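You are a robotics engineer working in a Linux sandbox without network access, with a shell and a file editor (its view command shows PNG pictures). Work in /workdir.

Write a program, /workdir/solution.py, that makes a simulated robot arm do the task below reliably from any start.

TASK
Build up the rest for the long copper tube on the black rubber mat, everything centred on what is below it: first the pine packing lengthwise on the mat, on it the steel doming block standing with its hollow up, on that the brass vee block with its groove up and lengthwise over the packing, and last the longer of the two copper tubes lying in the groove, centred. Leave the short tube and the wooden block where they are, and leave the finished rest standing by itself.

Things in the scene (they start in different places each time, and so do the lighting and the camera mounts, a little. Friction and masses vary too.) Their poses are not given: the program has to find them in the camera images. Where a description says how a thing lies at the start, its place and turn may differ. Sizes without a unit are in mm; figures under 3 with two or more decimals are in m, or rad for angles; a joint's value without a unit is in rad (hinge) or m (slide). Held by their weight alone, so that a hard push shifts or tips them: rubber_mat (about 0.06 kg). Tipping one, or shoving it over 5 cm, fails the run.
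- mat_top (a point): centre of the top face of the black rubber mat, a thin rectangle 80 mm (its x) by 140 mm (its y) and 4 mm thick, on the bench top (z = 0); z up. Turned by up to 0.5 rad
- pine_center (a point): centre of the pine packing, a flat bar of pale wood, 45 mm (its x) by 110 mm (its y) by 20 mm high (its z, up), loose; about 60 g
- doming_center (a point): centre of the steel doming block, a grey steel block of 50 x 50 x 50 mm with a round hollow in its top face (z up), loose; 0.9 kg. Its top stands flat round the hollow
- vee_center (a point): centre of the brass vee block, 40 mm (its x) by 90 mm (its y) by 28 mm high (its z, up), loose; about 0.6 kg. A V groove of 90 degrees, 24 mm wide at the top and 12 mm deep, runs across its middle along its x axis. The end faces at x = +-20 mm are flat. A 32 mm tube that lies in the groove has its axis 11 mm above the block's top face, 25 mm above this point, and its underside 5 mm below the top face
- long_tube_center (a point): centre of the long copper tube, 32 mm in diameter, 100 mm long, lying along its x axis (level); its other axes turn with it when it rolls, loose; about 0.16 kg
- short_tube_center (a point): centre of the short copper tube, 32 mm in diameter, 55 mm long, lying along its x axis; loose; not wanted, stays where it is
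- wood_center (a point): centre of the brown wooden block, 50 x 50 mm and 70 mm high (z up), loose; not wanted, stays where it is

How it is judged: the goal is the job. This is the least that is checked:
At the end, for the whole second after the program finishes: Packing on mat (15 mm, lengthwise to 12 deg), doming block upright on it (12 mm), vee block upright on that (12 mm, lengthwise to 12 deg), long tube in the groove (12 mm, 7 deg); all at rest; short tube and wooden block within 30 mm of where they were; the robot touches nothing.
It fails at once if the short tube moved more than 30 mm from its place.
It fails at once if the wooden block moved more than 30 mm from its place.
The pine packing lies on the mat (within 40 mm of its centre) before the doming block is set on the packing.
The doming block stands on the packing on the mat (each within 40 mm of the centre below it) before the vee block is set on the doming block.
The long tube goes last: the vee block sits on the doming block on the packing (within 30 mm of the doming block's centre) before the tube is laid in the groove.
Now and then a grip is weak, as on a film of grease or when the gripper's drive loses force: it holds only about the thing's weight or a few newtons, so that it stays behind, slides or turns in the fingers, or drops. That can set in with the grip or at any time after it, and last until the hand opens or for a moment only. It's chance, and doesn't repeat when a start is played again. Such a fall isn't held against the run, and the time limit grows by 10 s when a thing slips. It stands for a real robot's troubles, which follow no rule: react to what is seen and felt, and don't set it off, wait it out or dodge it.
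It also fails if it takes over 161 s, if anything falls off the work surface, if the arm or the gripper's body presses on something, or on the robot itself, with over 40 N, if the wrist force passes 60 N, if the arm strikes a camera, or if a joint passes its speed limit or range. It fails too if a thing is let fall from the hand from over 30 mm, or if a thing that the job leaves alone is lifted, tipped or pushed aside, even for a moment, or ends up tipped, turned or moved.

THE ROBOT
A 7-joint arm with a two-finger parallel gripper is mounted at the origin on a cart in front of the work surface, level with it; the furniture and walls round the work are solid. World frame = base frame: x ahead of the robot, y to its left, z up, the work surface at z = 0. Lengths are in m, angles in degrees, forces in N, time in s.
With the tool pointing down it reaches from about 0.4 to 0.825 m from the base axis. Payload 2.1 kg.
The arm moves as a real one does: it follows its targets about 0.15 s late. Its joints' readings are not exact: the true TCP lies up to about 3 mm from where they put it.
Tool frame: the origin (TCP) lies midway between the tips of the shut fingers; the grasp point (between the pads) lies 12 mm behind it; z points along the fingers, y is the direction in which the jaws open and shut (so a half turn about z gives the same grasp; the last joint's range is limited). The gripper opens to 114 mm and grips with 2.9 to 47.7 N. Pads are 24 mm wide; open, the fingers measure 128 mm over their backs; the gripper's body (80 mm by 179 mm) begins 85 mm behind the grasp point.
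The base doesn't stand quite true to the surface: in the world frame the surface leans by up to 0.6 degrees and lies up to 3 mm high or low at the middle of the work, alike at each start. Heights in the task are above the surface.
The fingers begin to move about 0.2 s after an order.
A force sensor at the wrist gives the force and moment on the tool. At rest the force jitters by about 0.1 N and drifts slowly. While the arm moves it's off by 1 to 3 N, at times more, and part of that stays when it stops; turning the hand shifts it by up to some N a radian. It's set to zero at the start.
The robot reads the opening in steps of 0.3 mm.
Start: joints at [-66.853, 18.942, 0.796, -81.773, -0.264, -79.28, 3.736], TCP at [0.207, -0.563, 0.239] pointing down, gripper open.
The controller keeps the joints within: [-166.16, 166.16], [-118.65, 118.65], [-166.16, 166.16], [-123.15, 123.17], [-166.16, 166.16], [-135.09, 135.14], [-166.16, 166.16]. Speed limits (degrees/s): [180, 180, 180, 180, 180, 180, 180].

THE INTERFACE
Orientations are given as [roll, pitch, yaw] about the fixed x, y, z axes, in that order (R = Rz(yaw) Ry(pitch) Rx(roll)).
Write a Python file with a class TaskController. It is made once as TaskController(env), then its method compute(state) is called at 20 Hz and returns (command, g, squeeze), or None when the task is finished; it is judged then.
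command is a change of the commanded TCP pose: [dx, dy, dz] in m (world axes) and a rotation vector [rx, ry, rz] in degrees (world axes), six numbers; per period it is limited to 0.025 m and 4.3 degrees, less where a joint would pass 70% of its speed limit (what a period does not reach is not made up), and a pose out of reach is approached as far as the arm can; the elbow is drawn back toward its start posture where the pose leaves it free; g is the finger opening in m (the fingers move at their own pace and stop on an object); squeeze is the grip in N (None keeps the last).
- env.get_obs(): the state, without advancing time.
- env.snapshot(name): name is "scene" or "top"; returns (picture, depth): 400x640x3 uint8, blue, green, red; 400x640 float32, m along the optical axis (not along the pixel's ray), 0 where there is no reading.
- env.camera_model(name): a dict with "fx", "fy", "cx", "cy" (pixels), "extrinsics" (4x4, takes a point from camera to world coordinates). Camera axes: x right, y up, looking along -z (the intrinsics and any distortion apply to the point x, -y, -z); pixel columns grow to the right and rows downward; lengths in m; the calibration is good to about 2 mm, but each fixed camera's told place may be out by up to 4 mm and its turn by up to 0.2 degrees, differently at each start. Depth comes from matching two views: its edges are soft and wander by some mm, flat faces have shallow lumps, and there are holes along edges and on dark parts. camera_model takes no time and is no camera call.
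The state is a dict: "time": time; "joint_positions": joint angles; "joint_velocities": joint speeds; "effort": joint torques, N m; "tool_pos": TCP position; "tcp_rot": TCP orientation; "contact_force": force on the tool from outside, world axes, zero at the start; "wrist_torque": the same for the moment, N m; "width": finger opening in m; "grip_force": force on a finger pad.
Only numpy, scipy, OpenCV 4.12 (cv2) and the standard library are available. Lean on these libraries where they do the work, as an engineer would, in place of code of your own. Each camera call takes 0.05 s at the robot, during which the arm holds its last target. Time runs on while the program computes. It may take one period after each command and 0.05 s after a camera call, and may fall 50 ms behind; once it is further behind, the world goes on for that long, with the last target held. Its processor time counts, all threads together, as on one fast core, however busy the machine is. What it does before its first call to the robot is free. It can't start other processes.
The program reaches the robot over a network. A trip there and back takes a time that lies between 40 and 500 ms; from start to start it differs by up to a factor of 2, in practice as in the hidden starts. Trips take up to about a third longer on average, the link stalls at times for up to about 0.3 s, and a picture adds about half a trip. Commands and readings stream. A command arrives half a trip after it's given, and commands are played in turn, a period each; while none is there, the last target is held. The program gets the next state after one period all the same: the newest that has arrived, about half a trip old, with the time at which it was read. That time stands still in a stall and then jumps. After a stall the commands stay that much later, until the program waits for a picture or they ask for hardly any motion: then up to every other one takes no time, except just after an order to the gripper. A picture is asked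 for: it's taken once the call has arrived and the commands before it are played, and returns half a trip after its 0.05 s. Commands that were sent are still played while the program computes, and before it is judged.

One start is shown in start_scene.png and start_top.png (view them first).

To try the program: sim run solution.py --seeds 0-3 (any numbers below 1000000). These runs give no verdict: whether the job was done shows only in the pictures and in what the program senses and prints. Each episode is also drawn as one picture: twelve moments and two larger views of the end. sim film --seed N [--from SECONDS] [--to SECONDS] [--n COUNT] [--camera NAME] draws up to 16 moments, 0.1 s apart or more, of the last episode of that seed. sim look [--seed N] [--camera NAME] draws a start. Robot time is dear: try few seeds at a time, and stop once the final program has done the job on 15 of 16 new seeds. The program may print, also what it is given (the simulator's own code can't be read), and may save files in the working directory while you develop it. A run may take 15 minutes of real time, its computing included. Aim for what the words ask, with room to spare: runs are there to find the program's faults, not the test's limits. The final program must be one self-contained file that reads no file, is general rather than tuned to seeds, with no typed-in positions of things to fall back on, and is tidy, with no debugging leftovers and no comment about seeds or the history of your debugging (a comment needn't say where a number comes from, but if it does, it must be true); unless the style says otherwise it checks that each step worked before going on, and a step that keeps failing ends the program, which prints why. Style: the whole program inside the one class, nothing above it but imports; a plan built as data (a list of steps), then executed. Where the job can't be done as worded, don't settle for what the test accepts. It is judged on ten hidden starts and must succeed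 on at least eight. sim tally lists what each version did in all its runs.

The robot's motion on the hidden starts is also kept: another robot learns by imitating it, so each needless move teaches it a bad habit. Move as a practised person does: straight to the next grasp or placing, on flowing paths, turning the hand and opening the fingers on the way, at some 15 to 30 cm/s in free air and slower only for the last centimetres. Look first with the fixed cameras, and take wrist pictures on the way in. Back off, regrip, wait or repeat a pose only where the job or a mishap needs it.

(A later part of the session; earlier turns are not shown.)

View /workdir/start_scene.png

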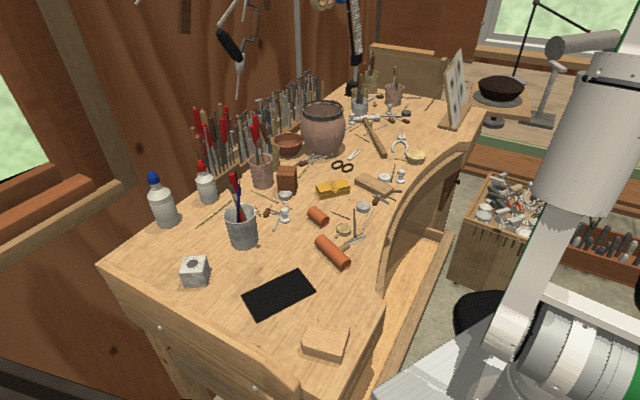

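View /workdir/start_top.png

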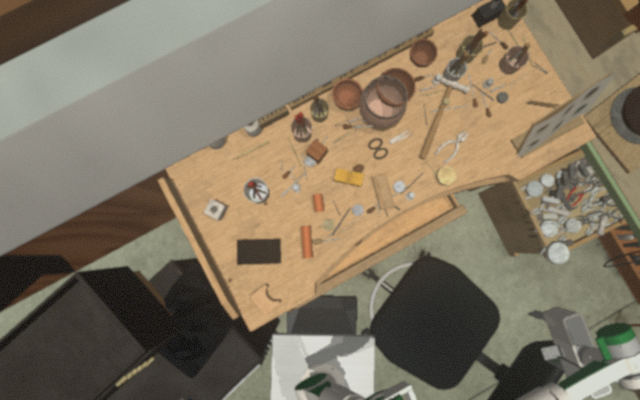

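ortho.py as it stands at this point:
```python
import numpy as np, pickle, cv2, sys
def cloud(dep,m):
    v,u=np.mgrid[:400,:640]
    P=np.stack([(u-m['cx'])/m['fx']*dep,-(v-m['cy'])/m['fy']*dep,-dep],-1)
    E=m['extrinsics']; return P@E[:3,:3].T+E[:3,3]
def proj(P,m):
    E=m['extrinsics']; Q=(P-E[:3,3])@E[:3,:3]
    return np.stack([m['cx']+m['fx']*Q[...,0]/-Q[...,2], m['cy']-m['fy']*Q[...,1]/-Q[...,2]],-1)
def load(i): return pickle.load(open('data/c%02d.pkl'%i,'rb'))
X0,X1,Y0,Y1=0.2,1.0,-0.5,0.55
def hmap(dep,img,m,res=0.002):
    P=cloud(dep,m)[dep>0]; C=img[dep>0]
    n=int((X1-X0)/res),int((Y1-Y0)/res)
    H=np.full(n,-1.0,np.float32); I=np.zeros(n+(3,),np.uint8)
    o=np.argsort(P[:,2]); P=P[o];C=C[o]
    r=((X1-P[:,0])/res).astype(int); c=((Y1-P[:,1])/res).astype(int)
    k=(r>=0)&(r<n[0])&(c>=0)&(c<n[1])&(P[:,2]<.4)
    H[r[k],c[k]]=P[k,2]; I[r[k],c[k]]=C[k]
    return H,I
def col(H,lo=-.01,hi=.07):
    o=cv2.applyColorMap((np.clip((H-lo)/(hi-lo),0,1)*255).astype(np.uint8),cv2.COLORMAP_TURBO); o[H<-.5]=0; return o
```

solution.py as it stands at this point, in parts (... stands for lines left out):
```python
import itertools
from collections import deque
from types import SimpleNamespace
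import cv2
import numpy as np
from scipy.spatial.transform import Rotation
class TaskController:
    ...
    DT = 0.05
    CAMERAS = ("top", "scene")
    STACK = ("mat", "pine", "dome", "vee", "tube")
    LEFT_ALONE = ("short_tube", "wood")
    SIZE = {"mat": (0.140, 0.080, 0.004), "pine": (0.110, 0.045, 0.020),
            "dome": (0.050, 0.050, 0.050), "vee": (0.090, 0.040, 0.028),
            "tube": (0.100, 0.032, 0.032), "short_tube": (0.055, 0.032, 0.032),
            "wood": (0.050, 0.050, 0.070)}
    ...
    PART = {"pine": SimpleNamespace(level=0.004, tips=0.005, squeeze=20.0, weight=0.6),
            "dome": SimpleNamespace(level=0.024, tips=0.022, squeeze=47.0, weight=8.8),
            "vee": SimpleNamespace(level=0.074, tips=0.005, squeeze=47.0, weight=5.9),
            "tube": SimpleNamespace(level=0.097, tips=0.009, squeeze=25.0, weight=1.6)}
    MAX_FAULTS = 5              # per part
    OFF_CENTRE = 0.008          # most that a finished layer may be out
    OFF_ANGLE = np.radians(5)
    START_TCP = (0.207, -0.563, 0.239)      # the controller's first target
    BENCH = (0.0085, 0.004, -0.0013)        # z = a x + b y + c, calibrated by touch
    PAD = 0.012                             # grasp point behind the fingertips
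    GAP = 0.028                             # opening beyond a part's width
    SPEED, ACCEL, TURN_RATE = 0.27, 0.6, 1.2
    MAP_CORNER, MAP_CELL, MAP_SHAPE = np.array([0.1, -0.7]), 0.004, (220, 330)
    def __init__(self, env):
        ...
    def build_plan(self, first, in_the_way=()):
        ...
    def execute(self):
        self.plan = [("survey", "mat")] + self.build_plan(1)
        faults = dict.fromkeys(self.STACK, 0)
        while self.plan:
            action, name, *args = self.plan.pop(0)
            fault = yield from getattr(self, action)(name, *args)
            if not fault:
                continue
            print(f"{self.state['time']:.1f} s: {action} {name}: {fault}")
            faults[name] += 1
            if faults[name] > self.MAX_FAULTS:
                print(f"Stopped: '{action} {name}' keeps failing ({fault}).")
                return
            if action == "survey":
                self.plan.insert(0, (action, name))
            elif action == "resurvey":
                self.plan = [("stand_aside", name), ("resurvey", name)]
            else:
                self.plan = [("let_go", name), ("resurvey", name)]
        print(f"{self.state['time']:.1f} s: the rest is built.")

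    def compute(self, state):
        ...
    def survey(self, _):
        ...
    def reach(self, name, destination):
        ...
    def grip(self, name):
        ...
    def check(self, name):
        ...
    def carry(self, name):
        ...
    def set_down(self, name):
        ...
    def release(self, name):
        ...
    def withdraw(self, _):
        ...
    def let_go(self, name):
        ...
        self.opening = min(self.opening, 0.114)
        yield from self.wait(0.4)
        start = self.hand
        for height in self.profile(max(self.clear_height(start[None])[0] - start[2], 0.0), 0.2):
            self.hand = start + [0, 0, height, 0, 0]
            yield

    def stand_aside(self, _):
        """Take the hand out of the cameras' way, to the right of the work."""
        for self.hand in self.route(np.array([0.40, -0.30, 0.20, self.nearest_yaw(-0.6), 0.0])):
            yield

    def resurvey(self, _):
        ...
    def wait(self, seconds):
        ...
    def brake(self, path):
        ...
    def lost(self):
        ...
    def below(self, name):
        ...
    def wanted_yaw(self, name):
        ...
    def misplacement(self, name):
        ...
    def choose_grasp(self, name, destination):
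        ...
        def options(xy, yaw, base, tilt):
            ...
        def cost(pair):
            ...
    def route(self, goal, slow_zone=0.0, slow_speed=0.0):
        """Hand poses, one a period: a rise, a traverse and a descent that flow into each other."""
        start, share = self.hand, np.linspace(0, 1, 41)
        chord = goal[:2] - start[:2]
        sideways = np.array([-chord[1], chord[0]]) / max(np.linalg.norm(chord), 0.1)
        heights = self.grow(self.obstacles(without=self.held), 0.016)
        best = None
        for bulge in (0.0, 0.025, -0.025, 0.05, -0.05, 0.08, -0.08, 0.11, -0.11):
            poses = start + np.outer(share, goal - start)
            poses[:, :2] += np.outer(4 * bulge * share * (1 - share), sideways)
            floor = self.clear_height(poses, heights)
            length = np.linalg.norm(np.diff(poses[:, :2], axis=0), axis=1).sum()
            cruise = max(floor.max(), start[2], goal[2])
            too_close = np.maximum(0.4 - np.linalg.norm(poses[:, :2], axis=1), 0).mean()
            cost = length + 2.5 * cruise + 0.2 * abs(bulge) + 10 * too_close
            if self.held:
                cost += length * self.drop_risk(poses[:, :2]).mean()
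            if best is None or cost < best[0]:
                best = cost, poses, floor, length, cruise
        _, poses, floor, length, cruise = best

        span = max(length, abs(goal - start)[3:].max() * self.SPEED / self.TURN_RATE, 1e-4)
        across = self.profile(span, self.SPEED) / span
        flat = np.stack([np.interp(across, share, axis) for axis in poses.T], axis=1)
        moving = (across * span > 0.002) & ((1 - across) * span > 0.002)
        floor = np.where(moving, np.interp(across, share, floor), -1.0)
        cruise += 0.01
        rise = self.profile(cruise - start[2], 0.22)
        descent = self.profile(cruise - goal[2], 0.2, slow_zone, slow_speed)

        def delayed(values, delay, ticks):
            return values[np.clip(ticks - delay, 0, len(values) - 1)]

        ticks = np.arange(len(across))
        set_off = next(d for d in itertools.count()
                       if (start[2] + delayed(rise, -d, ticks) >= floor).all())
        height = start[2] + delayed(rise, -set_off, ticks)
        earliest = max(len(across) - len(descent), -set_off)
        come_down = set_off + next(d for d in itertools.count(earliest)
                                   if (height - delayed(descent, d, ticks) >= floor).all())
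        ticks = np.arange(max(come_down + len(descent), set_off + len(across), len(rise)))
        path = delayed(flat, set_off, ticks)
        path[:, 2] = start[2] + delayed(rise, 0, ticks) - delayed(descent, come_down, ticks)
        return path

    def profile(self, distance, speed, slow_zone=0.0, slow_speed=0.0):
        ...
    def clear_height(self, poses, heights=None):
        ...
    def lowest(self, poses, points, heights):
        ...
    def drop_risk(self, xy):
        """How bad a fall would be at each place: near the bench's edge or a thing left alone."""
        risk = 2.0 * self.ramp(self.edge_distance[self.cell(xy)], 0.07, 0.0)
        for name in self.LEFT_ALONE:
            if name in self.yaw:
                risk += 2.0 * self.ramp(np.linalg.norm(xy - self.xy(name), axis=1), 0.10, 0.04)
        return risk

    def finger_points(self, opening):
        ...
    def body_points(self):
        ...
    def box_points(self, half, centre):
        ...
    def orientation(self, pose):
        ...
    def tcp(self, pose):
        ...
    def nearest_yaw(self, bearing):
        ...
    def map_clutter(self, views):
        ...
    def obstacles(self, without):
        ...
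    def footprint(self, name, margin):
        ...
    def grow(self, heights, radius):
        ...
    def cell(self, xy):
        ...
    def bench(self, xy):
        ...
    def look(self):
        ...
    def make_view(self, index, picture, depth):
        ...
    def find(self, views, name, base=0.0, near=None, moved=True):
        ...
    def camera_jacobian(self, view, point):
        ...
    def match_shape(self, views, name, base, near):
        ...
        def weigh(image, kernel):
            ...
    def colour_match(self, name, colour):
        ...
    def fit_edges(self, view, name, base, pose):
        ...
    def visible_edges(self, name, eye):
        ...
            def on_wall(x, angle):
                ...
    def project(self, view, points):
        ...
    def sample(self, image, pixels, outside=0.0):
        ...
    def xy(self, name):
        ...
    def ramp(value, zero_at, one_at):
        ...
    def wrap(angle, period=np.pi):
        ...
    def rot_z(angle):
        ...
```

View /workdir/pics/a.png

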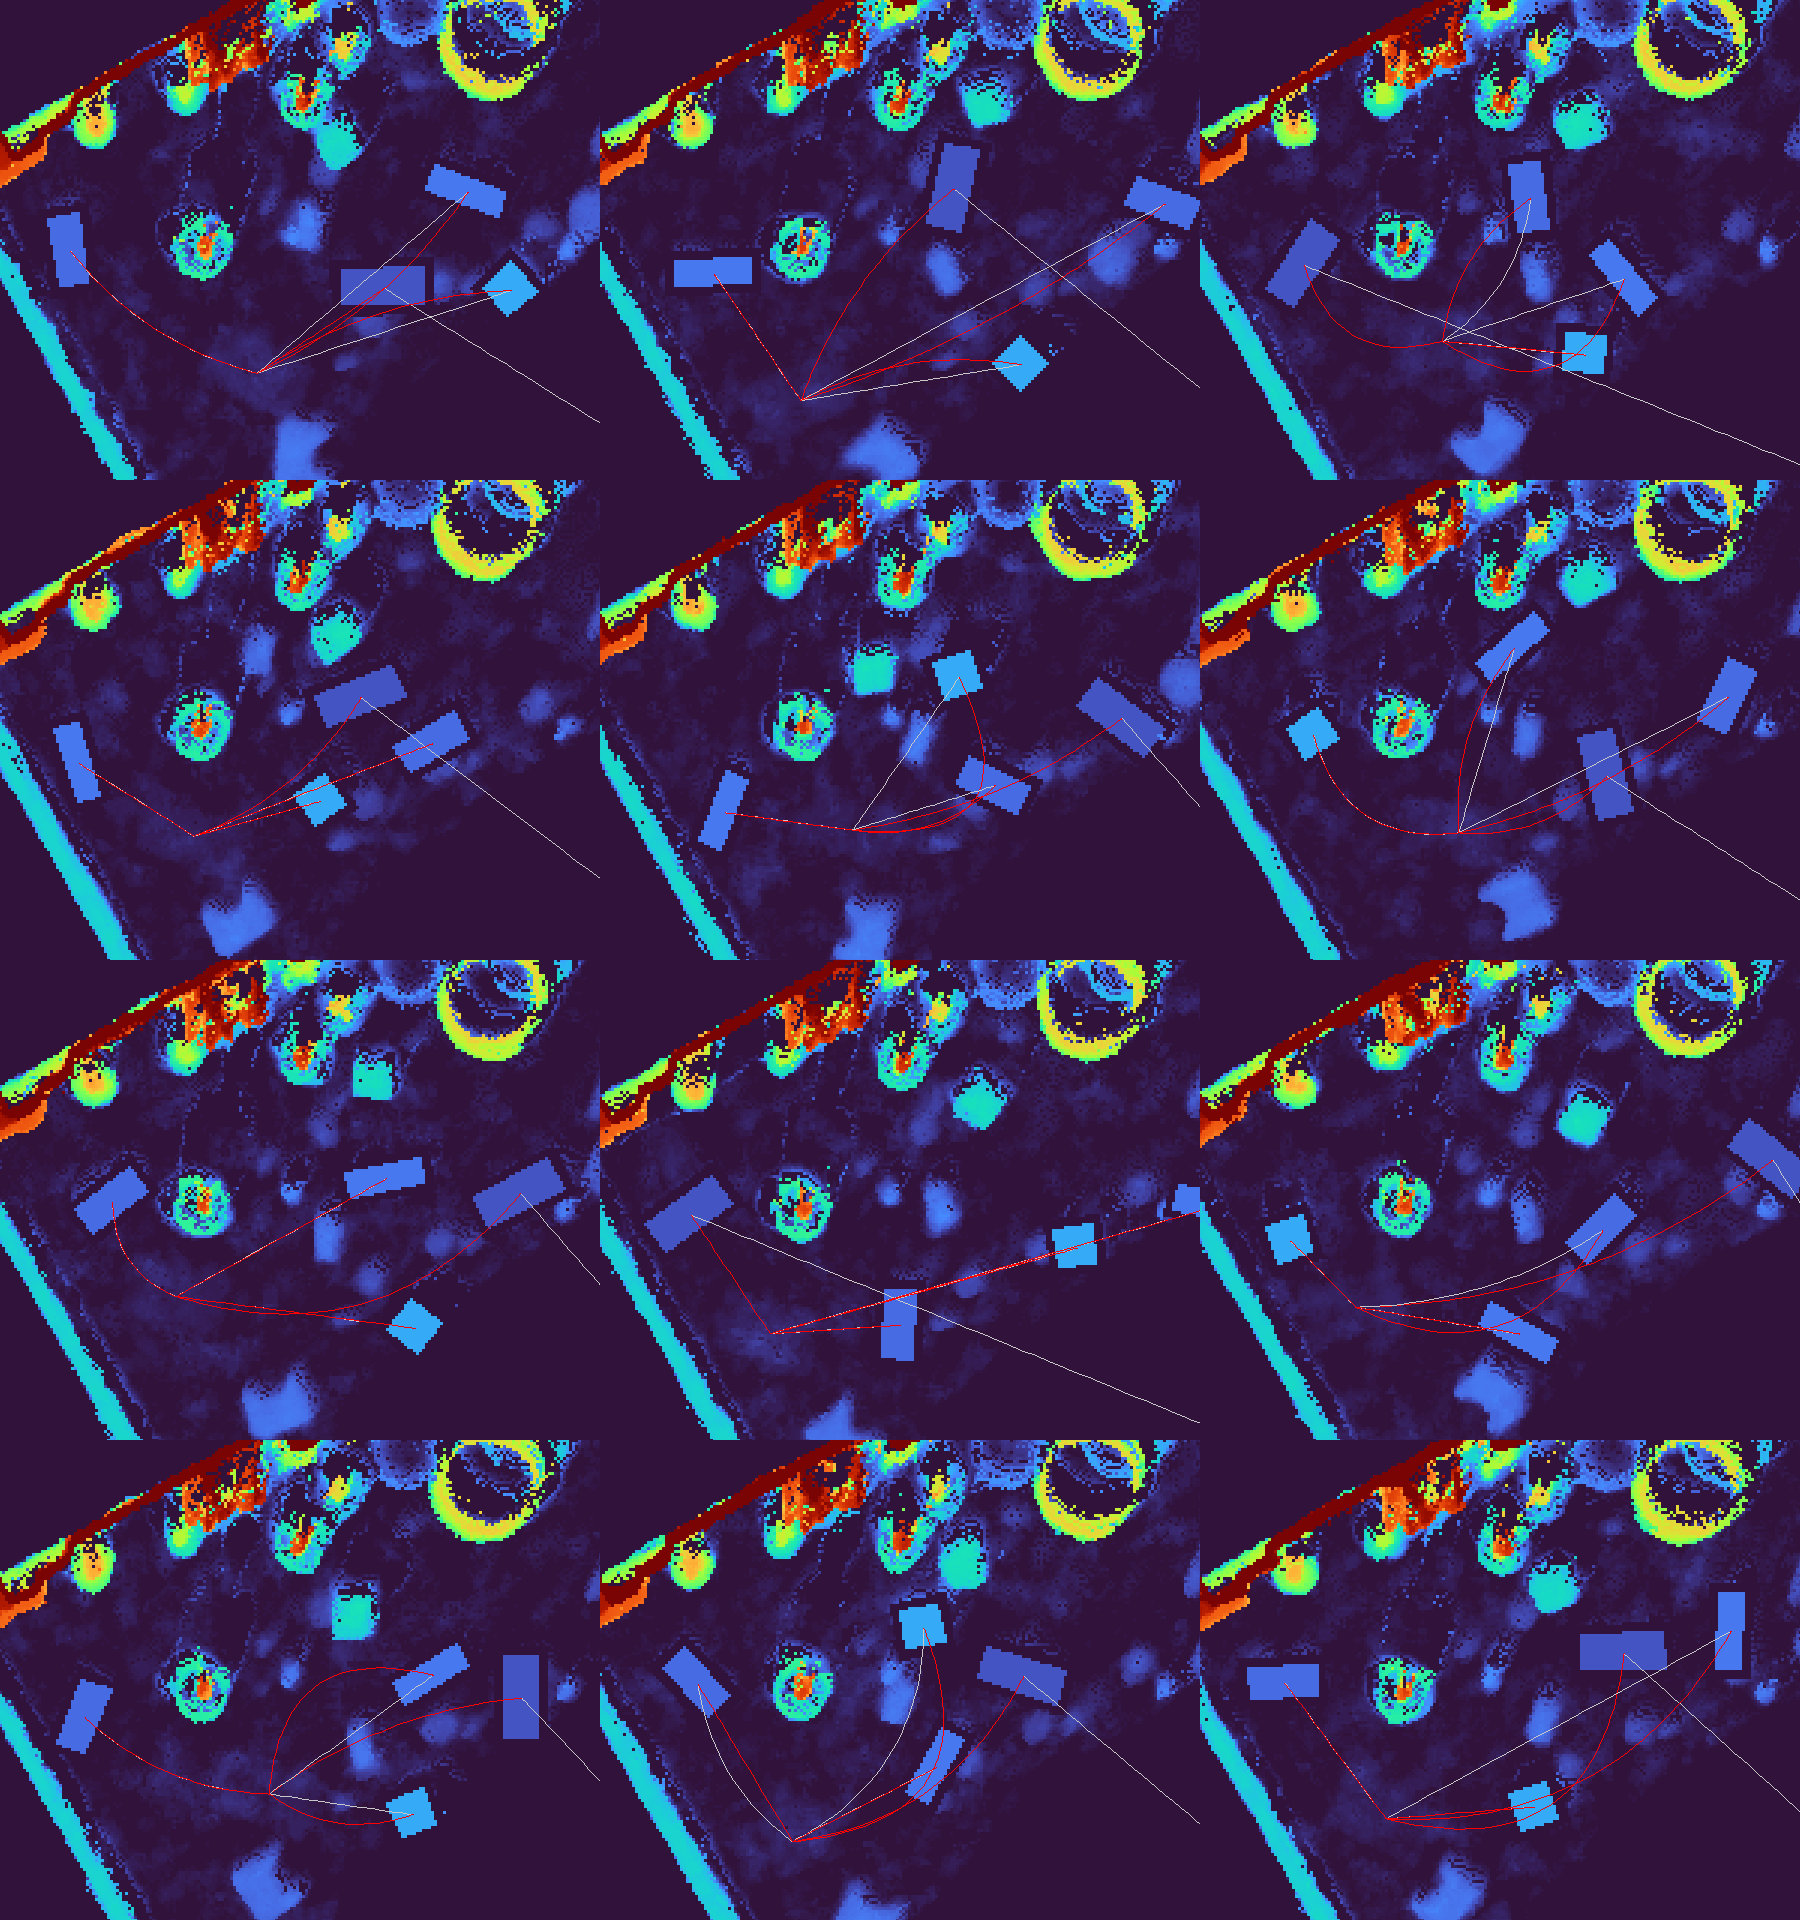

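```bash
cd /workdir; sed -i 's/risk += 2.0 \* self.ramp(np.linalg.norm(xy - self.xy(name), axis=1), 0.10, 0.04)/risk += 1.2 * self.ramp(np.linalg.norm(xy - self.xy(name), axis=1), 0.08, 0.03)/; s/0.2 \* abs(bulge)/0.3 * abs(bulge)/' solution.py
mkdir -p logs; cat > tail.py <<'E'

import pickle, os
Base=TaskController
class TaskController(Base):
    def __init__(s,env):
        super().__init__(env); s.log=[]; s.pics=[]; s.finds=[]; s.now=''
        for n in ('survey','reach','grip','check','carry','set_down','release','withdraw','let_go','resurvey','stand_aside'):
            def w(*a,n=n,f=getattr(s,n)):
                s.now=n+' '+a[0]; return f(*a)
            setattr(s,n,w)
    def make_view(s,i,p,d):
        s.pics.append((s.state['time'],s.CAMERAS[i],p,d,s.env.camera_model(s.CAMERAS[i]))); return super().make_view(i,p,d)
    def compute(s,st):
        r=super().compute(st); s.log.append((s.now,s.hand.copy(),s.sent[0].copy(),s.opening,st,None if s.grasp is None else s.grasp.place.copy()))
        if r is None:
            i=len(os.listdir('/workdir/logs')); print('log',i,'cam',np.round(s.mean[:12]*1000,1).tolist())
            pickle.dump((s.log,s.pics,s.mean,s.yaw,s.base),open('/workdir/logs/%d.pkl'%i,'wb'))
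        return r
E
cat solution.py tail.py > dev.py; sim run dev.py --seeds 0-1
```

```text
seed 0: ran (42.19 s, 0.91 s of it while the program computed)
  peaks (forces smoothed over 0.04 s; joint_speed as a share of its limit): {'wrist_N': 10.7, 'joint_speed': 0.55}
  printed:
    pine: 1.4 mm and 2.2 deg from its place
    dome: 0.6 mm and 0.0 deg from its place
    vee: 0.9 mm and 0.9 deg from its place
    34.9 s: check tube: it is not on the stack
    36.6 s: resurvey tube: cannot find the pine
    pine: 1.4 mm and 2.2 deg from its place
    dome: 0.5 mm and 0.0 deg from its place
    vee: 0.9 mm and 0.9 deg from its place
    tube: 7.1 mm and 0.2 deg from its place
    40.0 s: the rest is built.
    log 1 cam [2.1, 1.1, 0.7, 0.2, -1.2, -0.1, -1.2, -0.6, -1.7, 1.4, 1.2, -0.4]
seed 1: ran (36.69 s, 0.67 s of it while the program computed)
  peaks (forces smoothed over 0.04 s; joint_speed as a share of its limit): {'wrist_N': 21.36, 'joint_speed': 0.39}
  printed:
    pine: 3.8 mm and 0.5 deg from its place
    dome: 1.4 mm and 0.0 deg from its place
    vee: 2.3 mm and 2.7 deg from its place
    tube: 3.3 mm and 3.9 deg from its place
    34.5 s: the rest is built.
    log 0 cam [-0.4, 0.5, 1.0, 0.2, 0.4, 0.5, 2.0, -3.2, -0.8, 1.1, 0.3, -0.1]
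seed 0 drawn, picture: /workdir/pics/film_15_0.png
seed 1 drawn, picture: /workdir/pics/film_15_1.png
2 run
```

View /workdir/pics/film_15_0.png

```bash
cd /workdir; cat > lg.py <<'E'
import pickle,numpy as np,cv2,sys
np.set_printoptions(precision=1,suppress=True,linewidth=200)
def L(i): return pickle.load(open('/workdir/logs/%d.pkl'%i,'rb'))
def dump(i,t0,t1,k=1):
    for now,h,sent,g,st,pl in L(i)[0][::k]:
        if t0<=st['time']<=t1: print('%.2f %-14s'%(st['time'],now),sent*1000,(st['tool_pos']-sent)*1000,'dz %.1f'%((h[2]-pl[2])*1000 if pl is not None else 0),'F',st['contact_force'],'M',st['wrist_torque']*100,'g %.0f w %.1f gf %.1f'%(g*1000,st['width']*1000,st['grip_force']))
def summary(i):
    log=L(i)[0]; last=None
    for k,(now,h,sent,g,st,pl) in enumerate(log):
        if now!=last:
            print('%.2f %-14s'%(st['time'],now),sent*1000,(st['tool_pos']-sent)*1000,'dz %.1f'%((h[2]-pl[2])*1000 if pl is not None else 0),'Fz %.1f max %.1f'%(st['contact_force'][2],max(l[4]['contact_force'][2] for l in log[k:k+12])),'w %.1f gf %.1f'%(st['width']*1000,st['grip_force'])); last=now
def crops(i,out):
    from ortho import proj
    log,pics,mean,yaw,base=L(i); rows=[]
    for t,n,p,d,m in pics:
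        u=proj(np.r_[mean[12:14],.07],m).astype(int); r=60 if n=='scene' else 45
        rows.append(cv2.resize(p[max(u[1]-r,0):u[1]+r,u[0]-r:u[0]+r],(360,360),interpolation=cv2.INTER_CUBIC))
    return np.vstack([np.hstack(rows[0::2][-5:]),np.hstack(rows[1::2][-5:])])
E
python3 -c "
from lg import *
summary(0);summary(1);dump(0,4.5,11,2); cv2.imwrite('pics/a.png',np.vstack([crops(0,0),crops(1,0)]))"
```

View /workdir/pics/a.png

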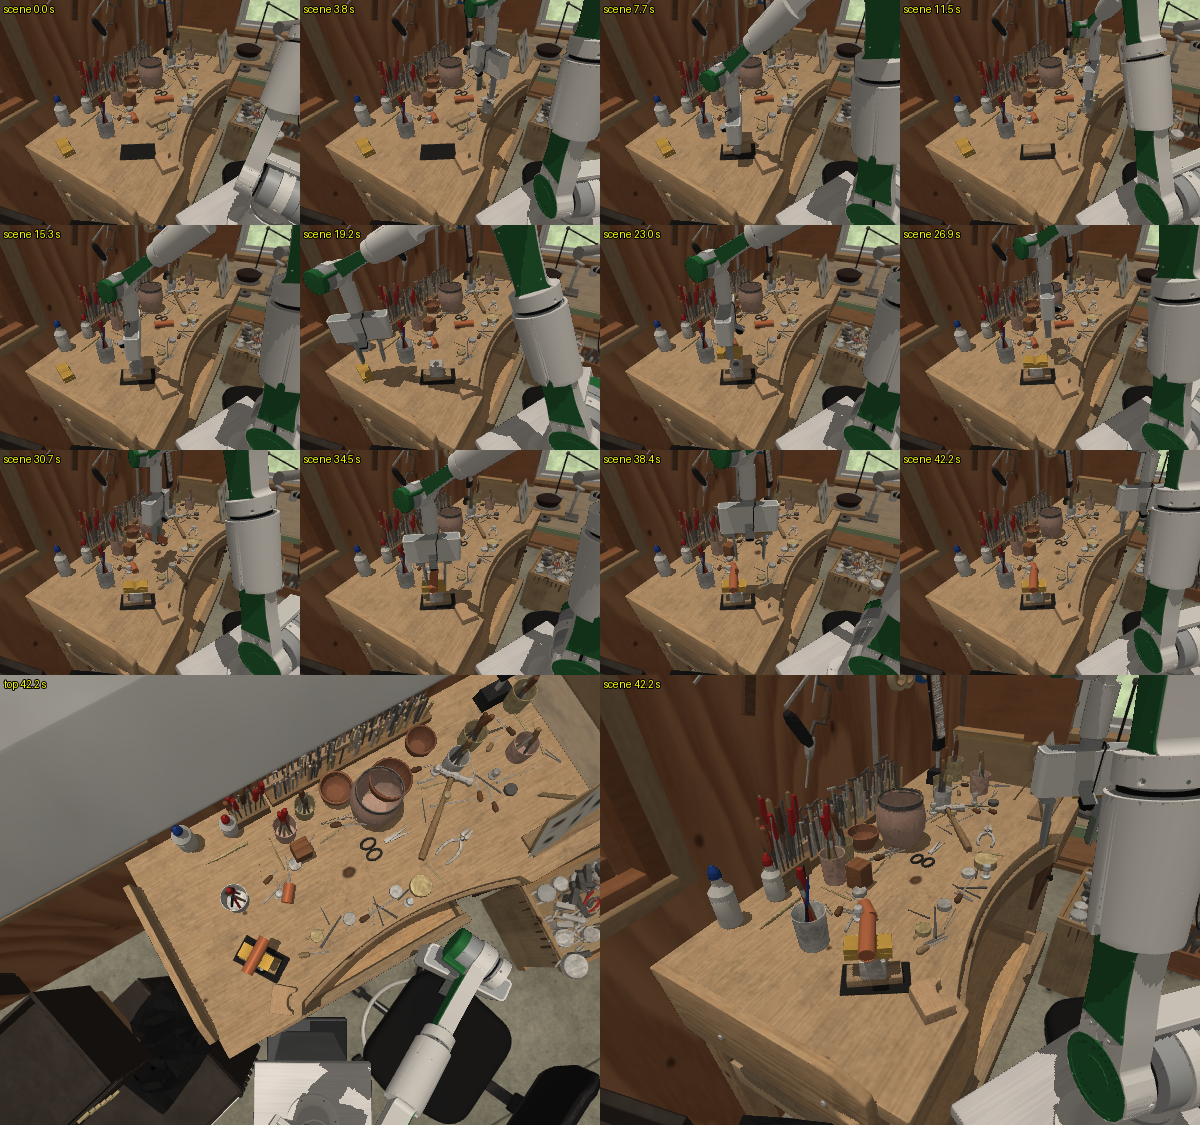

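```text
0.00 reach pine     [ 207. -563.  239.] [ 4.   3.1 -2.6] dz 227.1 Fz 0.0 max 0.3 w 113.7 gf 0.0
4.91 grip pine      [674.6  14.7   9.5] [-0.9  2.7 17. ] dz -2.4 Fz -0.4 max 0.2 w 73.1 gf 0.0
5.61 carry pine     [674.6  14.7   9.5] [-0.6  3.3 -1.2] dz -2.4 Fz -0.3 max -0.3 w 45.0 gf 20.0
8.00 set_down pine  [392.8 218.8  26. ] [ 9.1 -7.5 32. ] dz 14.0 Fz 0.0 max 0.0 w 45.0 gf 20.0
9.55 release pine   [392.8 218.8   9.5] [ 0.6 -0.1  0.9] dz -2.4 Fz 5.4 max 10.8 w 45.0 gf 20.0
9.90 reach dome     [392.8 218.8   9.5] [ 0.3 -0.3  0.5] dz -39.4 Fz 9.5 max 9.5 w 45.0 gf 20.0
12.33 grip dome      [440.4 -74.6  24.1] [ 1.4 -0.4 15.8] dz -24.8 Fz -0.2 max 0.9 w 78.1 gf 0.0
13.19 carry dome     [440.4 -74.6  24.1] [-1.  -1.2 -0.3] dz -24.8 Fz 0.7 max 0.9 w 50.0 gf 46.7
15.25 set_down dome  [394.1 216.6  63.6] [  8.6 -14.3  17.8] dz 14.7 Fz -9.2 max -8.1 w 49.7 gf 47.0
16.14 release dome   [394.1 216.6  54.3] [0.2 0.5 0.9] dz 5.4 Fz 0.0 max 21.2 w 49.7 gf 47.0
16.51 reach vee      [394.1 216.6  54.3] [0.2 0.6 0.6] dz -27.6 Fz 14.1 max 14.1 w 49.7 gf 47.0
19.94 grip vee       [ 656.  -265.8    8.2] [ 1.3 -0.6 19.8] dz -73.7 Fz -0.4 max 1.2 w 68.1 gf 0.0
20.85 carry vee      [ 656.  -265.8    8.2] [-0.3  0.2 -1.5] dz -73.7 Fz 1.2 max 1.2 w 40.0 gf 46.4
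23.91 set_down vee   [393.6 218.2  96.6] [ 10.8 -19.9  23.8] dz 14.7 Fz -5.1 max -5.1 w 40.0 gf 46.3
25.50 release vee    [393.6 218.2  79.1] [-0.1 -0.3  0.9] dz -2.8 Fz 0.0 max 6.0 w 40.0 gf 46.3
25.86 reach tube     [393.6 218.2  79.1] [-0.1 -0.3  0.8] dz -29.8 Fz 5.8 max 6.0 w 40.0 gf 46.3
28.00 grip tube      [561.5 335.5  13.8] [ 2.5  0.7 26.4] dz -95.1 Fz 0.2 max 1.4 w 60.1 gf 0.0
28.88 carry tube     [561.5 335.5  13.8] [ 0.5  0.1 -0.2] dz -95.1 Fz 0.5 max 1.4 w 31.7 gf 25.0
31.53 set_down tube  [394.9 216.9 123.6] [ 6.6  5.4 24.3] dz 14.7 Fz -1.1 max -0.6 w 31.7 gf 25.0
33.13 release tube   [394.9 216.9 106.6] [ 1.7 -3.4  0.8] dz -2.3 Fz 2.7 max 9.0 w 31.7 gf 25.0
33.48 withdraw tube  [394.9 216.9 106.6] [ 0.8 -2.3  0.1] dz -2.3 Fz 8.1 max 8.1 w 31.7 gf 25.0
34.54 check tube     [394.9 216.9 186.6] [  0.6  -0.2 -10.9] dz 77.7 Fz 0.7 max 0.7 w 60.1 gf 0.0
0.00 reach pine     [ 207. -563.  239.] [ 4.   3.1 -2.6] dz 227.1 Fz 0.0 max 0.0 w 113.7 gf 0.0
4.49 grip pine      [543.  -26.8   8.2] [ 0.7  1.7 20. ] dz -3.7 Fz -0.5 max -0.1 w 73.1 gf 0.0
5.20 carry pine     [543.  -26.8   8.2] [-1.3 -0.1 -1.3] dz -3.7 Fz -0.8 max -0.6 w 45.9 gf 19.4
7.09 set_down pine  [429.  143.7  26. ] [ 6.  -4.1 28.1] dz 14.0 Fz 0.0 max 0.1 w 45.9 gf 19.4
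8.65 release pine   [429.  143.7   9.5] [ 0.3 -0.1  1. ] dz -2.4 Fz 7.4 max 10.8 w 45.9 gf 19.4
8.98 reach dome     [429.  143.7   9.5] [ 0.3 -0.1  0.9] dz -39.4 Fz 9.9 max 9.9 w 45.9 gf 19.4
11.70 grip dome      [ 539.5 -194.6   24.5] [ 1.6  0.6 13. ] dz -24.4 Fz -0.1 max 2.0 w 78.1 gf 0.0
12.54 carry dome     [ 539.5 -194.6   24.5] [ 0.7 -0.9 -0.8] dz -24.4 Fz -0.5 max 2.0 w 49.7 gf 47.0
14.93 set_down dome  [429.7 144.8  63.4] [ 9.2 -9.2 22.6] dz 14.5 Fz -8.3 max -8.2 w 49.7 gf 47.0
16.38 release dome   [429.7 144.8  47.3] [ 0.4 -0.   1. ] dz -1.7 Fz -2.4 max 6.9 w 49.7 gf 47.0
16.73 reach vee      [429.7 144.8  47.3] [ 0.4 -0.   0.9] dz -34.7 Fz 5.3 max 5.3 w 49.7 gf 47.0
19.94 grip vee       [590.7 392.4  10.3] [ 3.1 -1.3 17.7] dz -71.6 Fz -0.3 max 0.5 w 68.1 gf 0.0
20.82 carry vee      [590.7 392.4  10.3] [-0.7  0.8 -0.9] dz -71.6 Fz 0.4 max 0.5 w 39.7 gf 47.0
22.88 set_down vee   [429.6 144.9  96.4] [24.8 34.3 28.2] dz 14.5 Fz -6.5 max -4.4 w 39.7 gf 47.0
24.82 release vee    [429.6 144.9  78.7] [ 0.  -0.2  1. ] dz -3.2 Fz -0.4 max 8.1 w 39.7 gf 47.0
25.18 reach tube     [429.6 144.9  78.7] [ 0.  -0.2  0.8] dz -30.2 Fz 7.1 max 8.1 w 39.7 gf 47.0
27.93 grip tube      [ 669.9 -137.8   12.8] [-3.6  0.  47.7] dz -96.1 Fz -0.6 max 3.5 w 60.1 gf 0.0
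29.14 carry tube     [ 669.9 -137.8   12.8] [ 0.4 -0.2 -0.1] dz -96.1 Fz 1.2 max 4.3 w 31.7 gf 25.0
31.58 set_down tube  [430.2 145.2 123.5] [ 16.2 -16.7  27.4] dz 14.6 Fz -1.4 max -0.7 w 31.7 gf 25.0
33.47 release tube   [430.2 145.2 106.3] [1.1 0.8 1. ] dz -2.7 Fz 3.5 max 10.7 w 31.7 gf 25.0
33.84 withdraw tube  [430.2 145.2 106.3] [1.1 0.8 0.8] dz -2.7 Fz 10.5 max 10.7 w 31.7 gf 25.0
34.90 let_go tube    [430.2 145.2 186.3] [  0.3   1.5 -27.7] dz 77.3 Fz 0.4 max 0.4 w 60.1 gf 0.0
36.38 resurvey tube  [430.2 145.2 186.3] [ 0.6  0.  -0.2] dz 77.4 Fz 0.1 max 0.2 w 86.1 gf 0.0
36.58 stand_aside tube [430.2 145.2 186.3] [ 0.7  0.1 -0.1] dz 77.4 Fz -0.0 max 0.3 w 87.9 gf 0.0
39.79 resurvey tube  [ 400. -300.  188.] [-1.8 21.9  8.6] dz 79.1 Fz 0.0 max 0.4 w 88.2 gf 0.0
4.51 reach pine     [674.6  14.7  23.5] [-26.3 -27.4  71.9] dz 11.6 F [1.8 4.5 0.4] M [ 4.  -1.7  5.9] g 73 w 73.1 gf 0.0
4.61 reach pine     [674.6  14.7  16.3] [-15.  -10.4  59.3] dz 4.4 F [2.4 3.9 0.7] M [ 5.5 -0.4  7. ] g 73 w 73.1 gf 0.0
4.71 reach pine     [674.6  14.7  11.7] [-7.7  1.  44.4] dz -0.2 F [ 2.4  3.3 -0.4] M [7.1 0.3 8.3] g 73 w 73.1 gf 0.0
4.80 reach pine     [674.6  14.7   9.6] [-3.8  4.4 30.5] dz -2.3 F [1.7 4.3 0.1] M [ 6.1 -0.9  8. ] g 73 w 73.1 gf 0.0
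4.91 grip pine      [674.6  14.7   9.5] [-0.9  2.7 17. ] dz -2.4 F [ 1.3  4.  -0.4] M [3.8 0.7 8.1] g 0 w 73.1 gf 0.0
4.97 grip pine      [674.6  14.7   9.5] [ 0.2 -0.6 11.4] dz -2.4 F [1.4 3.7 0.2] M [2.2 0.2 6.4] g 0 w 73.1 gf 0.0
5.11 grip pine      [674.6  14.7   9.5] [ 1.2 -5.3  4.2] dz -2.4 F [1.5 3.3 0.1] M [-3.7  1.5  8.3] g 0 w 73.1 gf 0.0
5.20 grip pine      [674.6  14.7   9.5] [ 1.2 -3.3  1.6] dz -2.4 F [1.5 4.  0.2] M [1.6 0.3 7.9] g 0 w 73.1 gf 0.0
5.30 grip pine      [674.6  14.7   9.5] [ 0.5 -1.   0.3] dz -2.4 F [1.4 3.7 0.2] M [0.4 1.7 8.3] g 0 w 73.1 gf 0.0
5.38 grip pine      [674.6  14.7   9.5] [-0.2  1.2 -0.5] dz -2.4 F [ 1.1  3.7 -0.1] M [2.5 2.9 7.8] g 0 w 69.3 gf 0.0
5.48 grip pine      [674.6  14.7   9.5] [-1.   3.3 -1.2] dz -2.4 F [1.3 3.7 0.1] M [-2.9  3.   7.5] g 0 w 57.4 gf 0.1
5.61 carry pine     [674.6  14.7   9.5] [-0.6  3.3 -1.2] dz -2.4 F [ 1.4  4.2 -0.3] M [3.7 3.  8.3] g 0 w 45.0 gf 20.0
5.71 carry pine     [674.6  14.7  10.5] [-0.4  1.7 -2.1] dz -1.5 F [ 1.2  3.8 -0.8] M [2.7 2.1 7.3] g 0 w 45.0 gf 20.0
5.80 carry pine     [674.6  14.7  15.7] [-0.2  0.8 -7.1] dz 3.8 F [ 1.4  3.8 -0.5] M [0.3 2.3 7.7] g 0 w 45.0 gf 20.0
5.90 carry pine     [674.6  14.7  26.8] [  0.    0.3 -18. ] dz 14.9 F [ 1.2  3.9 -0.5] M [2.1 2.  6.7] g 0 w 45.0 gf 20.0
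5.99 carry pine     [674.3  14.8  43.2] [  0.4   0.  -34.3] dz 31.3 F [ 0.9  3.8 -0.6] M [1.6 2.4 7.9] g 0 w 45.0 gf 20.0
6.09 carry pine     [671.1  16.   59.7] [  3.8  -1.2 -50. ] dz 47.8 F [ 1.5  4.  -0.6] M [1.2 1.5 7.5] g 0 w 45.0 gf 20.0
6.20 carry pine     [662.6  19.2  71. ] [ 10.9  -4.4 -58.4] dz 59.0 F [ 0.9  4.3 -1.2] M [2.9 3.7 7. ] g 0 w 45.0 gf 20.0
6.30 carry pine     [648.5  24.8  76.3] [ 25.2 -10.1 -53.1] dz 64.3 F [ 1.6  3.9 -1.6] M [2.9 1.6 7.8] g 0 w 45.0 gf 20.0
6.41 carry pine     [629.1  33.1  77.3] [ 44.8 -18.3 -36.1] dz 65.4 F [ 1.9  4.4 -0. ] M [ 1.5 -0.   7. ] g 0 w 45.0 gf 20.0
6.49 carry pine     [605.9  44.1  77.3] [ 65.8 -28.8 -22.3] dz 65.4 F [ 2.   3.3 -1.1] M [ 2.6 -1.6  7.2] g 0 w 45.0 gf 20.0
6.58 carry pine     [582.1  56.5  77.3] [ 86.2 -40.6  -9.9] dz 65.4 F [2.2 3.9 0.6] M [ 1.  -9.   7.3] g 0 w 45.0 gf 20.0
6.70 carry pine     [558.9  70.   77.3] [ 92.4 -48.7  -1.1] dz 65.4 F [0.6 1.7 0.2] M [0.2 0.7 7.3] g 0 w 45.0 gf 20.0
6.81 carry pine     [536.5  84.4  77.3] [ 94.7 -52.    1.2] dz 65.4 F [ 1.6  4.  -1.7] M [ 5.  -3.   7.1] g 0 w 45.0 gf 20.0
6.91 carry pine     [514.7  99.7  77.3] [ 94.1 -55.9   1.8] dz 65.4 F [ 0.8  2.9 -1.1] M [0.9 0.6 6.5] g 0 w 45.0 gf 20.0
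6.99 carry pine     [493.6 116.   77.3] [ 95.9 -62.    2. ] dz 65.4 F [ 1.4  2.5 -0.7] M [1.4 3.4 5.5] g 0 w 45.0 gf 20.0
7.08 carry pine     [473.2 133.2  77.3] [ 95.2 -67.    2.1] dz 65.4 F [ 1.2  2.7 -0.1] M [2.2 2.8 5.9] g 0 w 45.0 gf 20.0
7.21 carry pine     [453.5 151.4  77.3] [ 86.8 -67.1   2.2] dz 65.4 F [ 0.6  2.  -1.3] M [-0.6  2.6  5.3] g 0 w 45.0 gf 20.0
7.29 carry pine     [434.6 170.4  77.1] [ 87.4 -73.3   2.4] dz 65.2 F [ 1.1  0.5 -0.9] M [0.3 2.6 5. ] g 0 w 45.0 gf 20.0
7.39 carry pine     [418.3 188.2  74.4] [ 82.6 -74.9   5.1] dz 62.5 F [ 0.5  0.7 -0.8] M [-0.7  2.9  2.3] g 0 w 45.0 gf 20.0
7.49 carry pine     [406.1 202.4  66.3] [ 74.3 -71.9  13.2] dz 54.4 F [1.  0.8 0.3] M [-1.7  2.7  4.2] g 0 w 45.0 gf 20.0
7.61 carry pine     [398.  212.3  52.9] [ 59.3 -60.5  26.6] dz 41.0 F [ 0.3  0.8 -1.3] M [0.2 2.5 2.8] g 0 w 45.0 gf 20.0
7.71 carry pine     [393.9 217.5  39.5] [ 44.8 -46.6  39.5] dz 27.6 F [ 0.6  0.4 -0.2] M [-2.2  4.   1.6] g 0 w 45.0 gf 20.0
7.78 carry pine     [392.8 218.8  31.4] [ 34.6 -35.6  45.8] dz 19.5 F [-0.   0.4  0.5] M [3.4 4.5 2. ] g 0 w 45.0 gf 20.0
7.91 carry pine     [392.8 218.8  28. ] [ 17.3 -16.8  40.2] dz 16.1 F [-0.5  0.4  0.4] M [2.7 5.  0.7] g 0 w 45.0 gf 20.0
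8.00 set_down pine  [392.8 218.8  26. ] [ 9.1 -7.5 32. ] dz 14.0 F [-0.6  0.9  0. ] M [0.7 4.6 0.9] g 0 w 45.0 gf 20.0
8.09 set_down pine  [392.8 218.8  24. ] [ 4.  -1.2 22.9] dz 12.0 F [-0.5  0.9 -0.6] M [4.5 6.5 0.8] g 0 w 45.0 gf 20.0
8.19 set_down pine  [392.8 218.8  22. ] [ 2.3  1.1 15.2] dz 10.0 F [-0.1  1.  -1.2] M [1.1 4.5 2.3] g 0 w 45.0 gf 20.0
8.31 set_down pine  [392.8 218.8  20. ] [ 2.   1.  10.6] dz 8.0 F [-0.4  0.4 -0.3] M [-1.8  2.6 -0.6] g 0 w 45.0 gf 20.0
8.40 set_down pine  [392.8 218.8  18. ] [1.5 0.4 9.3] dz 6.0 F [ 0.2  0.2 -0.3] M [-1.1  2.3  2.1] g 0 w 45.0 gf 20.0
8.47 set_down pine  [392.8 218.8  16. ] [1.2 0.2 9.2] dz 4.0 F [ 0.   0.3 -0.8] M [-0.5  4.2  1. ] g 0 w 45.0 gf 20.0
8.61 set_down pine  [392.8 218.8  14.1] [ 0.8 -0.   7.8] dz 2.2 F [-0.1  0.6 -0.6] M [-0.3  2.   1. ] g 0 w 45.0 gf 20.0
8.70 set_down pine  [392.8 218.8  12.9] [ 0.6 -0.1  7. ] dz 1.0 F [-0.1  0.2 -0.6] M [-1.5  2.3  0.4] g 0 w 45.0 gf 20.0
8.81 set_down pine  [392.8 218.8  12.1] [ 0.5 -0.1  5.5] dz 0.2 F [ 0.1  0.3 -0.4] M [-1.6  2.8  0.3] g 0 w 45.0 gf 20.0
8.91 set_down pine  [392.8 218.8  11.6] [ 0.4 -0.1  4. ] dz -0.3 F [-0.4  0.1 -0.7] M [-1.2  3.6  0. ] g 0 w 45.0 gf 20.0
9.01 set_down pine  [392.8 218.8  11.1] [ 0.3 -0.1  2.8] dz -0.8 F [-0.2  0.3 -0.8] M [0.1 3.1 0.8] g 0 w 45.0 gf 20.0
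9.11 set_down pine  [392.8 218.8  10.6] [ 0.3 -0.1  2. ] dz -1.3 F [ 0.  -0.  -0.5] M [-0.1  1.6  0.3] g 0 w 45.0 gf 20.0
9.21 set_down pine  [392.8 218.8  10.1] [ 0.3 -0.1  1.7] dz -1.8 F [-0.   0.1 -0.3] M [-1.2  2.5  1.6] g 0 w 45.0 gf 20.0
9.30 set_down pine  [392.8 218.8   9.6] [ 0.3 -0.1  1.6] dz -2.3 F [ 0.1  0.4 -0.4] M [0.1 2.  0.5] g 0 w 45.0 gf 20.0
9.40 set_down pine  [392.8 218.8   9.1] [ 0.3 -0.1  1.6] dz -2.8 F [-0.1  0.2  0.4] M [4.6 4.4 0.6] g 0 w 45.0 gf 20.0
9.51 set_down pine  [392.8 218.8   9.5] [ 0.6 -0.1  1. ] dz -2.4 F [-0.2  0.1  3.7] M [18.4  8.9  1. ] g 0 w 45.0 gf 20.0
9.60 release pine   [392.8 218.8   9.5] [ 0.5 -0.2  0.8] dz -2.4 F [-0.4  0.1  7.2] M [28.3 17.3  0.6] g 73 w 45.0 gf 20.0
9.71 release pine   [392.8 218.8   9.5] [ 0.3 -0.3  0.5] dz -2.4 F [-0.5  0.2  8.2] M [27.4 15.8  1.4] g 73 w 45.0 gf 20.0
9.81 release pine   [392.8 218.8   9.5] [ 0.3 -0.3  0.5] dz -2.4 F [-0.6 -0.  10.5] M [29.5 12.   0. ] g 73 w 45.0 gf 20.0
9.90 reach dome     [392.8 218.8   9.5] [ 0.3 -0.3  0.5] dz -39.4 F [-0.6  0.   9.5] M [28.3 13.6  1. ] g 73 w 45.0 gf 20.0
10.01 reach dome     [392.8 218.8  10.4] [ 0.1 -0.3 -1.2] dz -38.5 F [ 0.8  0.7 -1. ] M [ 3.3 -4.1  1.4] g 73 w 46.5 gf 0.0
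10.08 reach dome     [392.8 218.8  15.6] [-1.  -1.  -6.9] dz -33.3 F [0.3 0.1 0.5] M [-2.9  3.7  1.7] g 73 w 54.2 gf 0.0
10.20 reach dome     [392.8 218.6  26.8] [ -0.3  -0.3 -18.4] dz -22.2 F [0.5 0.4 0.4] M [1.  0.1 1.6] g 73 w 69.0 gf 0.0
10.31 reach dome     [393.4 215.4  43.2] [ -1.1   2.7 -34.9] dz -5.7 F [0.2 0.1 0.1] M [-0.9  2.9  0.8] g 78 w 72.5 gf 0.0
10.41 reach dome     [394.8 206.7  59.7] [ -3.2  10.9 -50.9] dz 10.8 F [ 0.2  0.2 -0.3] M [-0.5  1.6  3.1] g 78 w 72.8 gf 0.0
10.49 reach dome     [397.1 192.1  71. ] [ -5.6  25.1 -58. ] dz 22.0 F [ 0.5  0.1 -0.5] M [0.3 2.4 1.1] g 78 w 73.1 gf 0.0
10.59 reach dome     [400.5 171.6  76.3] [ -8.   45.1 -52.6] dz 27.4 F [ 0.6  0.3 -0.6] M [0.7 2.1 2.3] g 78 w 73.1 gf 0.0
10.71 reach dome     [404.5 146.5  77.3] [-11.5  68.2 -35.7] dz 28.4 F [0.1 0.  0.7] M [ 0.5  3.8 -1.1] g 78 w 73.1 gf 0.0
10.81 reach dome     [408.9 119.8  77.3] [-14.5  87.7 -20.4] dz 28.4 F [-0.4  1.2  0. ] M [1.1 3.1 2.6] g 78 w 76.7 gf 0.0
10.91 reach dome     [413.2  93.2  77.3] [-16.1 100.   -9.4] dz 28.4 F [0.2 1.2 0.8] M [2.  4.1 1.3] g 78 w 77.8 gf 0.0
11.00 reach dome     [417.5  66.5  77.3] [-15.8 109.2  -2.8] dz 28.4 F [-0.  -0.   0.8] M [2.3 5.5 2.2] g 78 w 77.8 gf 0.0
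```

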